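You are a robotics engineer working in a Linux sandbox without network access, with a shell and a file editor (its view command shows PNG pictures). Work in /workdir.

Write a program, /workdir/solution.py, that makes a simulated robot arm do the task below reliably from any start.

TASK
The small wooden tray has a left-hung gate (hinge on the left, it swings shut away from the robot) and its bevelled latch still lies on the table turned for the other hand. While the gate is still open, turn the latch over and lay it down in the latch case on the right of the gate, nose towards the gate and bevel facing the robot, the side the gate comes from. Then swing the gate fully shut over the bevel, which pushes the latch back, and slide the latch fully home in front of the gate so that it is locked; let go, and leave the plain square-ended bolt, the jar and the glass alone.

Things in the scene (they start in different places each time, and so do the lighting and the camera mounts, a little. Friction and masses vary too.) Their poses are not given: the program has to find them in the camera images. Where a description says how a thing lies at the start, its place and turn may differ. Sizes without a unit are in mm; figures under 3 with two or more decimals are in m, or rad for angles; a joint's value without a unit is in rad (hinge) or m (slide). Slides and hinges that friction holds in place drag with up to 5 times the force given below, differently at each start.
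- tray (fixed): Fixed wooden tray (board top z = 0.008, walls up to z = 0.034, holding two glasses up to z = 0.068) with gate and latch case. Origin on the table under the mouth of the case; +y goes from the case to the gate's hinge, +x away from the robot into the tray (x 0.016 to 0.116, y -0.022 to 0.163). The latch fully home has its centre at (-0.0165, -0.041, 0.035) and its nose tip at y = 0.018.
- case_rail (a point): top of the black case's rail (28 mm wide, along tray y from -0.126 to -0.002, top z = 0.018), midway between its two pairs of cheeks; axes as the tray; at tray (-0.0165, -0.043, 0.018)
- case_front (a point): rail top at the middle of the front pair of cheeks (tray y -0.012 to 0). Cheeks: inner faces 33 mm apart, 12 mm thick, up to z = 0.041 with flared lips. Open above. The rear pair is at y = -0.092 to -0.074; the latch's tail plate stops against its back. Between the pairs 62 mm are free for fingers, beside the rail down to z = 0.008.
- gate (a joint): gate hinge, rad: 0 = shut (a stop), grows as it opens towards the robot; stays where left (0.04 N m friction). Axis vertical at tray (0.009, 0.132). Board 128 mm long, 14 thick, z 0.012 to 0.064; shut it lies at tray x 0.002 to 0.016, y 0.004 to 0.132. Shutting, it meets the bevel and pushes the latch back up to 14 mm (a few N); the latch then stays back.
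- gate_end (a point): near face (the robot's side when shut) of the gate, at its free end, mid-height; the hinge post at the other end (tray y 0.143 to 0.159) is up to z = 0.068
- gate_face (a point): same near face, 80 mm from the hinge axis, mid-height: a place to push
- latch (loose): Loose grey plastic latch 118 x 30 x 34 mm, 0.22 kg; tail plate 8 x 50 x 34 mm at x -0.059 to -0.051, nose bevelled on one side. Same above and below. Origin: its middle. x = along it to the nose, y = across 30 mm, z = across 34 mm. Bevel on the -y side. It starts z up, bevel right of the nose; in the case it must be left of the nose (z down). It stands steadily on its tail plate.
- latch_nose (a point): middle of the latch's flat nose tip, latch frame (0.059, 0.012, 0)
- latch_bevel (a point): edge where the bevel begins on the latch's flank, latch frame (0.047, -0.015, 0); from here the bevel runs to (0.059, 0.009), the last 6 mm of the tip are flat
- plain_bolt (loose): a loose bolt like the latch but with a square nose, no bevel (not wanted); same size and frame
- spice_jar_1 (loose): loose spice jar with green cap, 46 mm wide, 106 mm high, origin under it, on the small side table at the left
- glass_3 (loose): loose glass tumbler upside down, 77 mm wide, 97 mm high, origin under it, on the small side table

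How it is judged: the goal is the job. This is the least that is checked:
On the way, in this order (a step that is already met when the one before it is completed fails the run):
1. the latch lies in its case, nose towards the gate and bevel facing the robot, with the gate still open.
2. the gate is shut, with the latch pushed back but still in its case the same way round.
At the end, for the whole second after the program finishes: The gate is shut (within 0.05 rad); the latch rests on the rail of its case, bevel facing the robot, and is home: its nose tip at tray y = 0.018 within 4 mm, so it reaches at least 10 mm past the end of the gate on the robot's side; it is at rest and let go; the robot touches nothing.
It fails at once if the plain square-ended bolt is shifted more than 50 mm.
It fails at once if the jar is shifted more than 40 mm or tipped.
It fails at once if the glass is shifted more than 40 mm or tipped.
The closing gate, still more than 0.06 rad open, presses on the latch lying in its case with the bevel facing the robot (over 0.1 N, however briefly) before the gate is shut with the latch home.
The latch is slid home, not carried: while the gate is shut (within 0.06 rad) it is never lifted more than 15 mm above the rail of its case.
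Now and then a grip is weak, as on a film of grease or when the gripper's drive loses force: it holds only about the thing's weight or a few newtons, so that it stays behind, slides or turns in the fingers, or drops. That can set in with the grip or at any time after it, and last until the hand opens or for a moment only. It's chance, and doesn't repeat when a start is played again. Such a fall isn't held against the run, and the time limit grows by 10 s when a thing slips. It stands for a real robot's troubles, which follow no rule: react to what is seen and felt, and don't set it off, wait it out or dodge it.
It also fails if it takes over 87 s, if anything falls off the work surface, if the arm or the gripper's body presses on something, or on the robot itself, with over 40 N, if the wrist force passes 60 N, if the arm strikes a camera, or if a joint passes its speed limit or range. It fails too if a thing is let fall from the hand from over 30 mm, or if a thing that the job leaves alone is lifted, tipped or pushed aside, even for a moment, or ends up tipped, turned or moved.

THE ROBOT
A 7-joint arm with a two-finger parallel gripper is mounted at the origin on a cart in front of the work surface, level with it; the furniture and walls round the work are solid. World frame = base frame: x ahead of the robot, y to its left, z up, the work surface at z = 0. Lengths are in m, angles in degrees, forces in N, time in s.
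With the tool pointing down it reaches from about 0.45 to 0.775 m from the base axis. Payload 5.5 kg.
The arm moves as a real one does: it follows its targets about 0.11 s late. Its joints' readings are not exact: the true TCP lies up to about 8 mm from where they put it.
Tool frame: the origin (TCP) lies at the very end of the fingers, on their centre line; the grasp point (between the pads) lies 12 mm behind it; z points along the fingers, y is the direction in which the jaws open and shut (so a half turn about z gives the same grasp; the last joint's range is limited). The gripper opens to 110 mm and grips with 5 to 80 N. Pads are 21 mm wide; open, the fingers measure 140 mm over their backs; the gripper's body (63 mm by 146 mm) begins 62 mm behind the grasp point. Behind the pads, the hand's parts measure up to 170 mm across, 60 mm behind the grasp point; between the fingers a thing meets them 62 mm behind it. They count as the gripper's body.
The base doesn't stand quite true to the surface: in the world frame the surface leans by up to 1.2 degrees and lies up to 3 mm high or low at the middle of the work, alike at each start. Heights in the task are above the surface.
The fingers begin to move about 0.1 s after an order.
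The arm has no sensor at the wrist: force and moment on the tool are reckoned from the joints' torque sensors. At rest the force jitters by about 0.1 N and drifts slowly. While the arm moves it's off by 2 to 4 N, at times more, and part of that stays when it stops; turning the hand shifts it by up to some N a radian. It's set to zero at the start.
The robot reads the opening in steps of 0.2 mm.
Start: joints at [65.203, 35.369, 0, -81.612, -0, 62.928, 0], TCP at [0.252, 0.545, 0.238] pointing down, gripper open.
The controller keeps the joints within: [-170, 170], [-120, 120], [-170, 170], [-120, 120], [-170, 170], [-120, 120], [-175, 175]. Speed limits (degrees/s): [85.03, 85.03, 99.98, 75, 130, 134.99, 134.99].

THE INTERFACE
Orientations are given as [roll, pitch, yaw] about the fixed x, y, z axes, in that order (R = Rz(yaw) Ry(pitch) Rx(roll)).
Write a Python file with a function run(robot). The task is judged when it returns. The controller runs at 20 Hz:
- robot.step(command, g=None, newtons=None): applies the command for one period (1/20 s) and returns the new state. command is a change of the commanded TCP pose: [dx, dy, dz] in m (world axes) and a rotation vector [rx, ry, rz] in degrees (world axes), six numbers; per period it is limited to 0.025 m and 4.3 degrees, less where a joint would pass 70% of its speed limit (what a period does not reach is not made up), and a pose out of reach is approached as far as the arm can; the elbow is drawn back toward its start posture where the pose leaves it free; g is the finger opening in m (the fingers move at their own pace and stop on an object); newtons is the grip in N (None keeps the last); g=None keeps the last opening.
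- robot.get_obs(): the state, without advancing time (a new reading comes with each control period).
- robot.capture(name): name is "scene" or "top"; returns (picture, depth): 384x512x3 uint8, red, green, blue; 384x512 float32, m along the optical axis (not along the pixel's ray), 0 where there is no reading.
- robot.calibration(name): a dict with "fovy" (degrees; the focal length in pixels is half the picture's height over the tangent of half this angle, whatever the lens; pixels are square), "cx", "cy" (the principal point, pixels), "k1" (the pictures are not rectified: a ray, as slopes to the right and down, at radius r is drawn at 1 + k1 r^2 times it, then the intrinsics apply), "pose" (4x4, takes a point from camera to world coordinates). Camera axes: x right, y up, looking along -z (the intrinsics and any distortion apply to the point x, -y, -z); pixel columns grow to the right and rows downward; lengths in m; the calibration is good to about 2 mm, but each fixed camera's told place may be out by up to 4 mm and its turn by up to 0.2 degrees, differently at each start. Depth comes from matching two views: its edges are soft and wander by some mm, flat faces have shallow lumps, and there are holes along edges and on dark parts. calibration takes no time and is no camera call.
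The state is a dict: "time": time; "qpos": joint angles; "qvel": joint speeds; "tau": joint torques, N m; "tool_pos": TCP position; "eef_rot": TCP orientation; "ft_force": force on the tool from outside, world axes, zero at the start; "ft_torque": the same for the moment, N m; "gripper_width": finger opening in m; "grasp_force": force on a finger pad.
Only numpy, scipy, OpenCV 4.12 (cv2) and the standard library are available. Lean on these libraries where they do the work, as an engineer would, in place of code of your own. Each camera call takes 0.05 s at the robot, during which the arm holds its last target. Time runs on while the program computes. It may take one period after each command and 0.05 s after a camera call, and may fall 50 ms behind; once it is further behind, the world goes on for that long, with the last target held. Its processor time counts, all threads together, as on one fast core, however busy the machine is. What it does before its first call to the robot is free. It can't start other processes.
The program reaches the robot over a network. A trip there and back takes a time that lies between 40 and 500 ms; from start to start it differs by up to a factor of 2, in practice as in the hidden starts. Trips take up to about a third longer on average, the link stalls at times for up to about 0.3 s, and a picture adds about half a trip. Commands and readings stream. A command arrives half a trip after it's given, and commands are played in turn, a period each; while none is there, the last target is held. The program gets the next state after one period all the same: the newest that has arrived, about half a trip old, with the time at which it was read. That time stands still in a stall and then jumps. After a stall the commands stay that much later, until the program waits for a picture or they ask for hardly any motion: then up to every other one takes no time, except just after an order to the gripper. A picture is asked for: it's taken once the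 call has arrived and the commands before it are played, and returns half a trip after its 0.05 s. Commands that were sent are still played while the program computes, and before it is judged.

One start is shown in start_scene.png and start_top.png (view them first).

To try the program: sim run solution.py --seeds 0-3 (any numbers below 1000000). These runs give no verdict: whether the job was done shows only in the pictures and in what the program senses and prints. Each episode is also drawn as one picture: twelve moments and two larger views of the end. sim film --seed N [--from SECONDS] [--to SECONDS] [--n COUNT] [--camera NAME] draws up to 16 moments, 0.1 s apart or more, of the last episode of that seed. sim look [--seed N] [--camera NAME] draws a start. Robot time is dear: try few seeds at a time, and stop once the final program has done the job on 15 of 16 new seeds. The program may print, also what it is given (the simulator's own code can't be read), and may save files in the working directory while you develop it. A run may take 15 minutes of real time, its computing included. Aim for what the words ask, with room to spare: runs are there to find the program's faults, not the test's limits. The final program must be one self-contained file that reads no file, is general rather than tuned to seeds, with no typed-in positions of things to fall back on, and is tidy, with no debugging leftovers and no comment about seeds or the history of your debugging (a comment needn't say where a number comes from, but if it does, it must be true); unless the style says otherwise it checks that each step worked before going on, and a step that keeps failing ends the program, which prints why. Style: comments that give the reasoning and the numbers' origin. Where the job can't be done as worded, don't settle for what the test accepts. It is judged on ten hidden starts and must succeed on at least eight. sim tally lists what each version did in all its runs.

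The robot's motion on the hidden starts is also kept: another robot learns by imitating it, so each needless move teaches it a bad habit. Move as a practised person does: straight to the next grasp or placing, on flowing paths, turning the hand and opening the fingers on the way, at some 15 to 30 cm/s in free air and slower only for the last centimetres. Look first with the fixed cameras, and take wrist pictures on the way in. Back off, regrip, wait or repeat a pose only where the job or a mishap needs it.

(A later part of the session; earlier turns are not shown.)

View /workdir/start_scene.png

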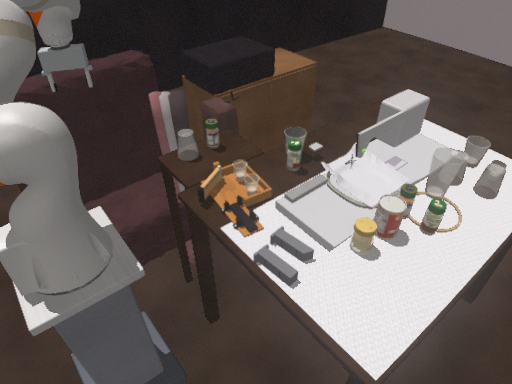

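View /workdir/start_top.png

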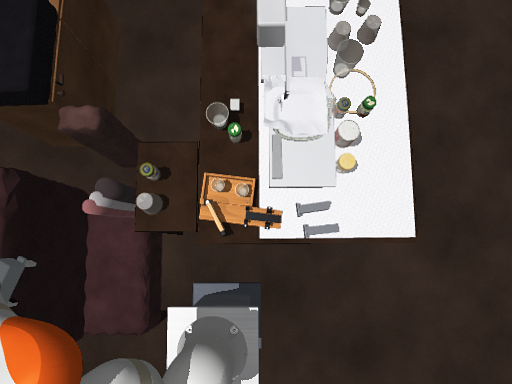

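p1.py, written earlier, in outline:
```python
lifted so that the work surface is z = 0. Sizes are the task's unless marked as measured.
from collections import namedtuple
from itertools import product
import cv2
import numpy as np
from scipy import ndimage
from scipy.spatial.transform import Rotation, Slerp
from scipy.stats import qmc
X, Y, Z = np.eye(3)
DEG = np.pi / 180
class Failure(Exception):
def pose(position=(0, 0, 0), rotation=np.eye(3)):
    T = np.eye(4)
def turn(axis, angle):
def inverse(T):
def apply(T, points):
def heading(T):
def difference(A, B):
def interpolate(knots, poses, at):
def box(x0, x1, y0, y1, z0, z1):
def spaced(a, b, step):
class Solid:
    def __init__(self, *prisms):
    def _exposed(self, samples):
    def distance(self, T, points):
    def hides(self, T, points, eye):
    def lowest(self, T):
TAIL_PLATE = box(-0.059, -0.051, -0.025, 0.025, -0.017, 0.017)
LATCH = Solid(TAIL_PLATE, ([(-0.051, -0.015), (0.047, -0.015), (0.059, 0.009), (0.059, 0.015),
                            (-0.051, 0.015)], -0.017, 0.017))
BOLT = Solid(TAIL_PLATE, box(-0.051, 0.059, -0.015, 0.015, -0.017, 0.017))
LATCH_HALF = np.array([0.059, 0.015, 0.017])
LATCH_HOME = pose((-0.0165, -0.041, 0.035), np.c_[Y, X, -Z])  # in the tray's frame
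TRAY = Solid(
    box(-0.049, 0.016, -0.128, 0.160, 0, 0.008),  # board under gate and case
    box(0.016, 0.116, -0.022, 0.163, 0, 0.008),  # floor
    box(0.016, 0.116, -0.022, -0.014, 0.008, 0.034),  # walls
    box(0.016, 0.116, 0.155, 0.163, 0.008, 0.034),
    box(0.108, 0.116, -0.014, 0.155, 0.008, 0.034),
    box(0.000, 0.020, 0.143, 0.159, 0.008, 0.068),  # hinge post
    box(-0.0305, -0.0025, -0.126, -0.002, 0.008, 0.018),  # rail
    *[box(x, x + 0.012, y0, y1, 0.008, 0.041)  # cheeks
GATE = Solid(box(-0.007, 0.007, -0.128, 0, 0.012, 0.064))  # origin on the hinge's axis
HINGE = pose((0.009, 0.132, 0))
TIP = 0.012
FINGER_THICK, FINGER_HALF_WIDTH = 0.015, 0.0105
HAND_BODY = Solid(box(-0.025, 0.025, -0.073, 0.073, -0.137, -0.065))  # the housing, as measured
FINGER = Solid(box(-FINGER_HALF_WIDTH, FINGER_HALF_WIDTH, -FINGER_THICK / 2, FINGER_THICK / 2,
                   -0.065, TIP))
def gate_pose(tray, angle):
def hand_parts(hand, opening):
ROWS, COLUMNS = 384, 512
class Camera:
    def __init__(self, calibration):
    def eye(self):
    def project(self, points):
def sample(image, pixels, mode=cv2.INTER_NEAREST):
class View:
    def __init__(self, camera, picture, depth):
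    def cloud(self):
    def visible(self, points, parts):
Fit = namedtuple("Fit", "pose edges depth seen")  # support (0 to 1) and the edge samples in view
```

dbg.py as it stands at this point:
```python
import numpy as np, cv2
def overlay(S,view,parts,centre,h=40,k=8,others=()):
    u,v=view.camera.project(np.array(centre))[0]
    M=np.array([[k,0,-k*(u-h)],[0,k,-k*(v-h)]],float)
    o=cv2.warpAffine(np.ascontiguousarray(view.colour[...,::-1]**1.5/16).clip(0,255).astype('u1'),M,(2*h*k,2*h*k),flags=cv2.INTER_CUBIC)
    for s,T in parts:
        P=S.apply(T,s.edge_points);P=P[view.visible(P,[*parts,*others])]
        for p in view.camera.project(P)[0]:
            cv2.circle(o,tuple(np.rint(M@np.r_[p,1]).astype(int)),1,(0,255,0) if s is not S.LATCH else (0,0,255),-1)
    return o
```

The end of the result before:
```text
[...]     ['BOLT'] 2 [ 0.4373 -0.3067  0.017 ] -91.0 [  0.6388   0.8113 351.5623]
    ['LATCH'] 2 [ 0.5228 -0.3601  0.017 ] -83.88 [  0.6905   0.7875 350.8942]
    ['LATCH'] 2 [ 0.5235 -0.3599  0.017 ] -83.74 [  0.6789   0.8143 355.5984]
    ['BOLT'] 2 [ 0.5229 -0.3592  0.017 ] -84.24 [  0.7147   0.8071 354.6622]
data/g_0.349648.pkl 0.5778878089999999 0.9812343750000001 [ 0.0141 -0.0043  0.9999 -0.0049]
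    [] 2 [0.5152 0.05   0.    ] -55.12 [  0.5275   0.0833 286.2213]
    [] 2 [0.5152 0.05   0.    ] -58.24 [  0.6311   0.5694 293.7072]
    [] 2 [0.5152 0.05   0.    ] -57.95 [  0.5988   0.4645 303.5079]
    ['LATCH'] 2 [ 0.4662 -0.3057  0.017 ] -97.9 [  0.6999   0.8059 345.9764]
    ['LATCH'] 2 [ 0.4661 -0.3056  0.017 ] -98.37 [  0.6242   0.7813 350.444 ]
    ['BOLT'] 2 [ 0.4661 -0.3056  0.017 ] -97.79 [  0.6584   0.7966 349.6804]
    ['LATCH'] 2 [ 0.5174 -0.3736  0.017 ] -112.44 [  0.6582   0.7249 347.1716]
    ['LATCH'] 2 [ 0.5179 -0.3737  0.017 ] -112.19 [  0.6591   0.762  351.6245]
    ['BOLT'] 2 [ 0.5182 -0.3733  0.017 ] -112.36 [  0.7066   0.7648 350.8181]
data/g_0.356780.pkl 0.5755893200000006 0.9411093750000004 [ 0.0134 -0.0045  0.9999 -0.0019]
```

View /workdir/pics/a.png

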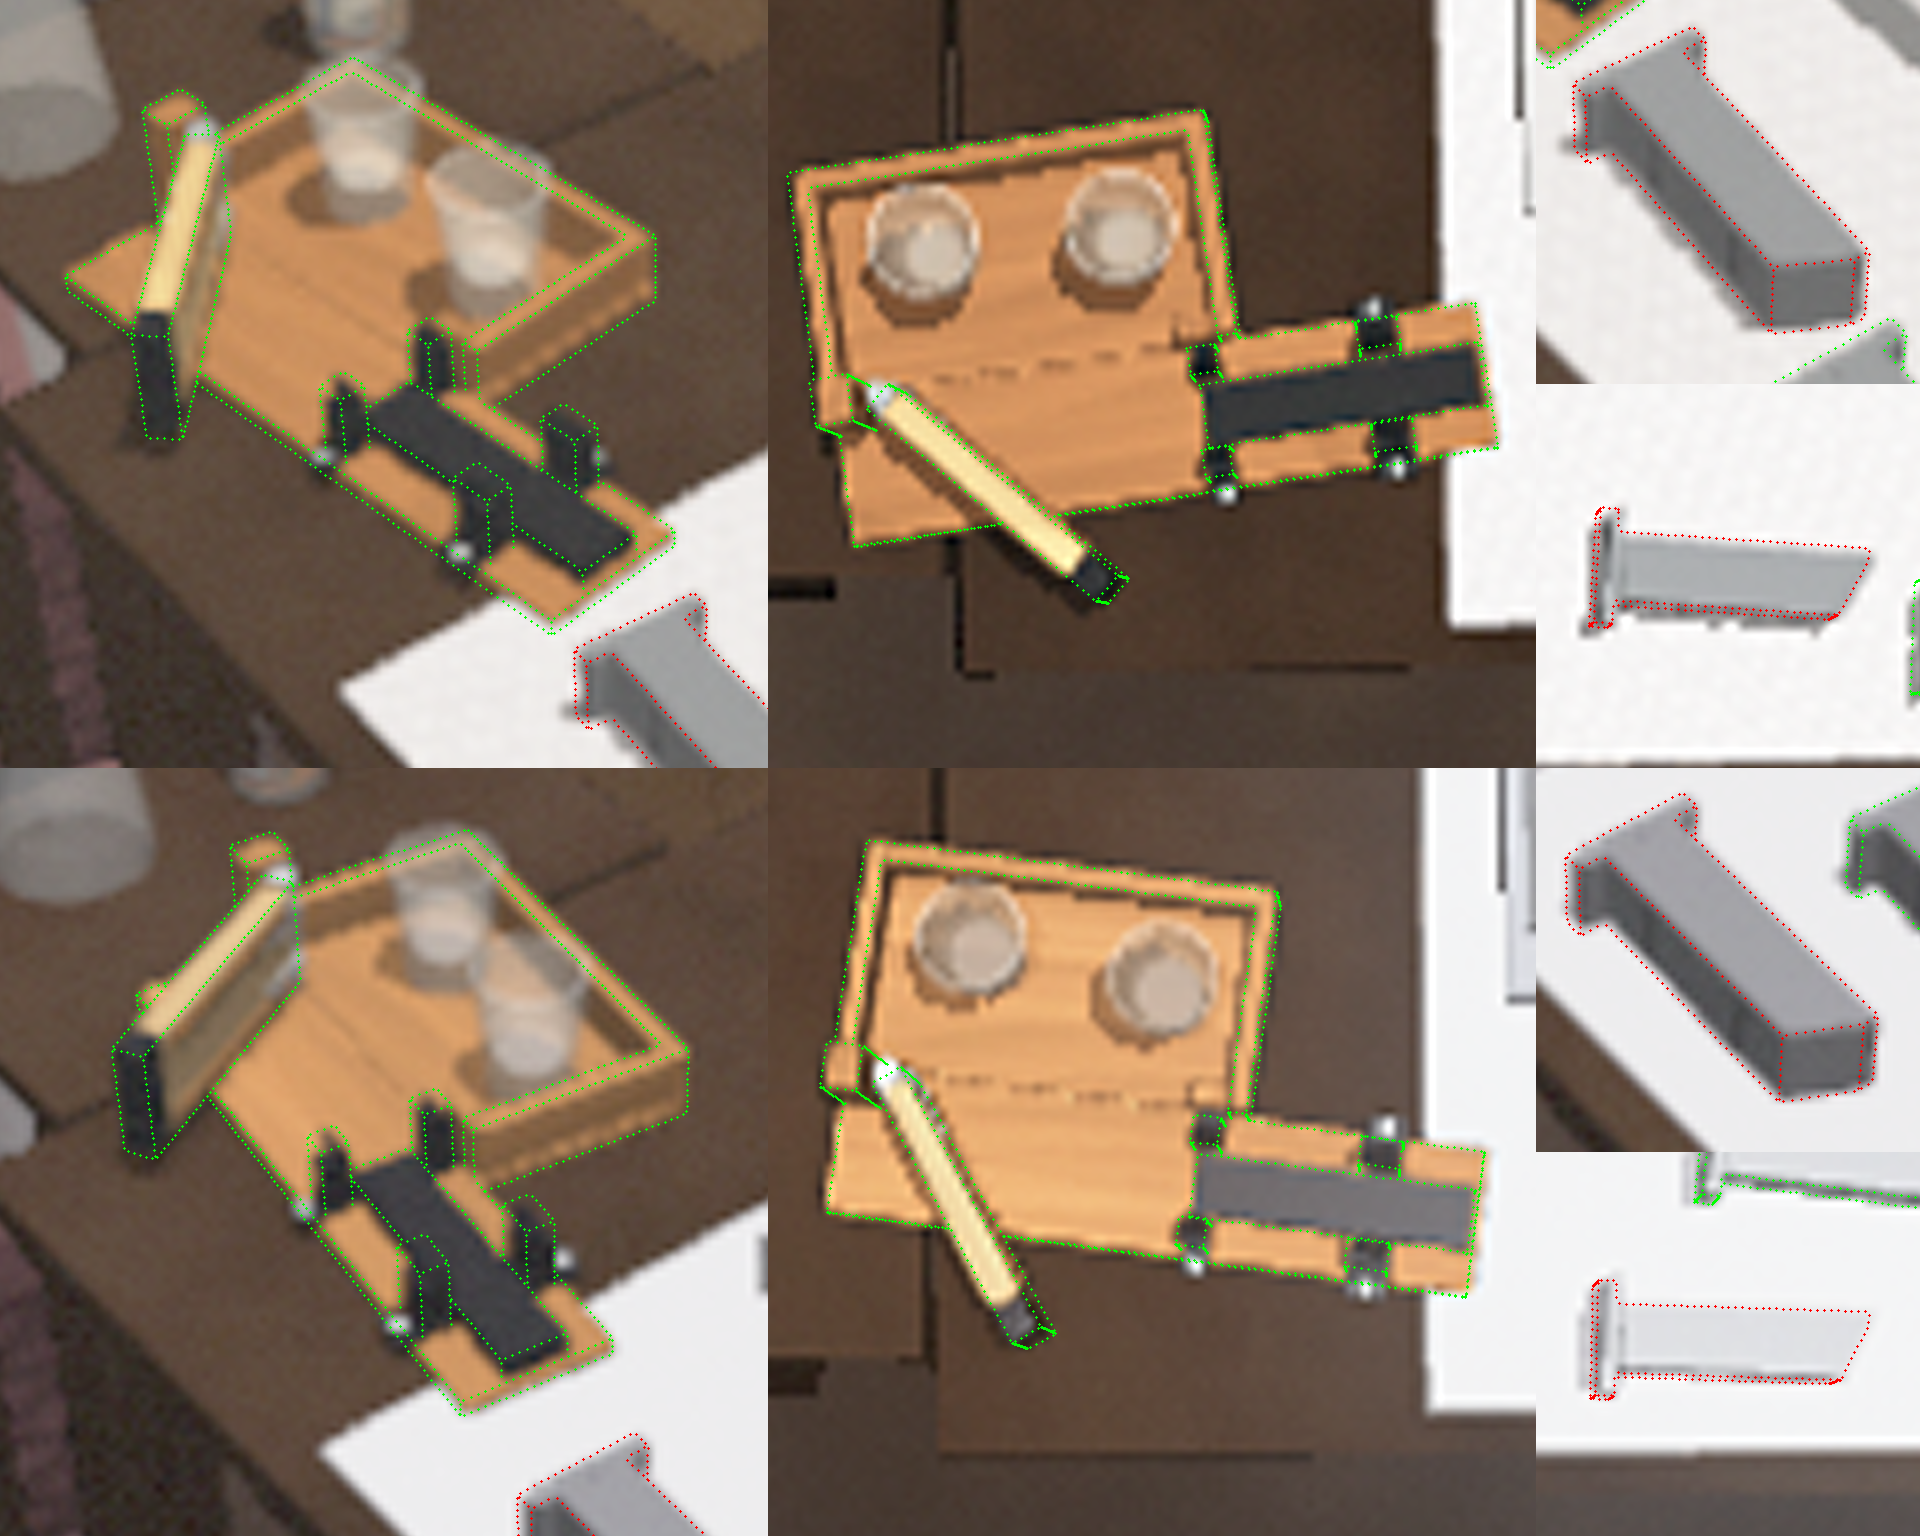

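```bash
cd /workdir; cat > t2.py <<'E'
import p1 as S,pickle,glob,time
from p1 import box,X,Y,Z
from dbg import *
np.set_printoptions(suppress=True,linewidth=200,precision=3)
def load(f):
    d=pickle.load(open(f,'rb'));vs=[S.View(S.Camera(d[n+'_cal']),*d[n][0]) for n in('scene','top')];return vs,S.Scene(vs)
D=[load(f) for f in glob.glob('data/g*')[:10]]
def tray(p): return S.Solid(box(p[0], p[6], p[1], p[2], 0, 0.008),box(0.016, 0.116, -0.022, 0.163, 0, 0.008),box(0.016, 0.116, -0.022, -0.022+p[3], 0.008, 0.034),box(0.016, 0.116, 0.163-p[3], 0.163, 0.008, 0.034),box(0.116-p[3], 0.116, -0.022+p[3], 0.163-p[3], 0.008, 0.034),box(p[4], p[5], 0.143, 0.159, 0.008, 0.068),box(-0.0305, -0.0025, -0.126, -0.002, 0.008, 0.018),*[box(x, x + 0.012, y0, y1, 0.008, 0.041) for x in (-0.045, 0.0) for y0, y1 in ((-0.012, 0.0), (-0.092, -0.074))])
p=np.array([-.049,-.128,.160,.008,0,.02,.016])
for i in range(7):
    r=[]
    for d in range(-3,4):
        q=p.copy();q[i]+=d*.001;t=tray(q);r.append(np.mean([S.fit_flat(v,t,s.tray,.002,.01).edges for v,s in D]))
    p[i]+=(np.argmax(r)-3)*.001;print(i,np.array(r),p[i])
vs,sc=load('data/g_0.354699.pkl')
cal,log,shots=pickle.load(open('data/e1_0.354699.pkl','rb'))
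H=[]
for s in shots:
    o=s['obs'];T=S.inverse(sc.table)@S.pose(o['tool_pos'],S.Rotation.from_euler('xyz',o['eef_rot'],degrees=True).as_matrix())@S.pose(-.012*Z)
    H.append(([S.View(v.camera,*s[n]) for v,n in zip(vs,('scene','top'))],T,o['gripper_width']))
def setp(p):
    S.HAND_BODY=S.Solid(box(-p[0],p[0],-p[1],p[1],p[2],p[3]));S.FINGER=S.Solid(box(-p[4],p[4],-.0075,.0075,p[3],.012))
def hf(v,T,w):
    for r in(.012,.003): f=S.fit(v,S.hand_parts(T,w),r*np.eye(3));T=f.pose
    return f
p=np.array([.025,.073,-.137,-.065,.0105])
for i in [0,1,2,3,4,2,3,0]:
    r=[]
    for d in range(-4,5):
        q=p.copy();q[i]+=d*.001;setp(q);r.append(np.mean([hf(*h).edges for h in H[1:]]))
    p[i]+=(np.argmax(r)-4)*.001;print(i,np.array(r),p[i])
setp(p);R=[]
for v,T,w in H:
    for vv in(v,v[:1],v[1:]):
        f=hf(vv,T,w);print((f.pose-T)[:3,3].round(4)*1e3,np.array(f[1:]).round(2),end=' | ')
    print();f=hf(v,T,w)
    R.append([overlay(S,x,S.hand_parts(f.pose,w),S.apply(T,-.05*Z),*((40,6) if len(R)<8 else (80,3))) for x in v])
cv2.imwrite('pics/a.png',np.vstack([np.hstack([R[2][1],R[3][0],R[3][1]]),np.hstack([R[4][1],R[5][0],R[5][1]]),np.hstack([R[8][0],R[9][0],R[11][0]])]))
E
OMP_NUM_THREADS=1 python3 t2.py
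```

View /workdir/pics/a.png

```text
0 [0.659 0.671 0.679 0.685 0.687 0.688 0.683] -0.047
1 [0.685 0.686 0.687 0.688 0.687 0.685 0.683] -0.128
2 [0.683 0.684 0.686 0.688 0.689 0.689 0.689] 0.163
3 [0.669 0.676 0.683 0.689 0.69  0.687 0.683] 0.009000000000000001
4 [0.687 0.687 0.689 0.69  0.69  0.69  0.689] 0.002
5 [0.689 0.689 0.689 0.69  0.69  0.69  0.689] 0.02
6 [0.646 0.651 0.655 0.69  0.691 0.691 0.69 ] 0.018000000000000002
0 [0.477 0.497 0.507 0.507 0.505 0.495 0.482 0.47  0.456] 0.024
1 [0.486 0.501 0.51  0.508 0.507 0.501 0.489 0.48  0.47 ] 0.071
2 [0.489 0.495 0.501 0.505 0.51  0.511 0.512 0.513 0.511] -0.134
3 [0.481 0.489 0.501 0.508 0.513 0.513 0.512 0.511 0.511] -0.064
4 [0.496 0.498 0.504 0.51  0.513 0.511 0.501 0.492 0.485] 0.0105
2 [0.504 0.509 0.512 0.513 0.513 0.514 0.508 0.503 0.492] -0.133
3 [0.484 0.494 0.504 0.511 0.514 0.513 0.513 0.51  0.509] -0.064
0 [0.446 0.461 0.481 0.5   0.514 0.515 0.508 0.498 0.481] 0.025
[ 3.1 -2.4  1.4] [  0.54   0.6  524.46] | [4.  1.7 1. ] [  0.55   0.7  362.11] | [ 3.1 -2.1 -3.6] [  0.57   0.74 166.06] | 
[ 1.9  2.2 -0.3] [  0.5    0.76 364.87] | [ 1.9  2.2 -0.3] [  0.5    0.76 364.87] | [0. 0. 0.] [0. 0. 0.] | 
[ 0.8  4.  -2.9] [  0.6    0.65 336.86] | [ 0.7  4.  -1.9] [ 0.54  0.83 98.6 ] | [ 1.1  3.3 -5.5] [  0.64   0.61 240.41] | 
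[-1.3  2.2 -0.1] [  0.6    0.73 680.49] | [-0.4  2.5  0.4] [  0.59   0.78 383.68] | [-1.5  1.4 -1.9] [  0.65   0.66 295.78] | 
[ 2.8  3.  -2.6] [  0.59   0.71 403.14] | [ 2.1  3.9 -0.7] [ 0.38  0.45 35.51] | [ 2.7  3.1 -2.9] [  0.61   0.75 365.41] | 
[-1.9  1.9  1.4] [  0.5    0.74 548.23] | [0.  4.  0.5] [  0.43   0.82 368.13] | [-3.5  1.3 -0.1] [  0.68   0.69 183.83] | 
[0.6 1.4 1.6] [  0.44   0.68 302.96] | [0.6 1.4 1.6] [  0.44   0.68 302.96] | [0. 0. 0.] [0. 0. 0.] | 
[ 2.1  2.1 -0.7] [  0.52   0.72 410.93] | [ 1.6  1.3 -0.2] [  0.45   0.71 309.94] | [ 0.3  2.  -3.7] [  0.78   0.42 101.33] | 
[ 3.9  2.1 -0.8] [  0.46   0.71 465.55] | [3.1 0.6 0.3] [  0.41   0.83 298.81] | [ 2.4  1.2 -5. ] [  0.6    0.61 163.46] | 
[ 3.6  1.6 -0.8] [  0.48   0.71 464.46] | [2.8 0.5 0.5] [  0.43   0.83 298.1 ] | [ 2.7  1.1 -4.5] [  0.62   0.57 159.79] | 
[ 3.6  2.  -1. ] [  0.47   0.72 457.9 ] | [ 3.6  1.1 -0.3] [  0.4    0.83 283.47] | [ 2.2  1.2 -4.9] [  0.63   0.66 173.43] | 
[ 4.4  1.4 -3.4] [  0.49   0.63 312.44] | [ 3.  -0.6  0.3] [  0.49   0.73 182.56] | [ 2.9  3.1 -4.8] [  0.64   0.67 134.05] |
```

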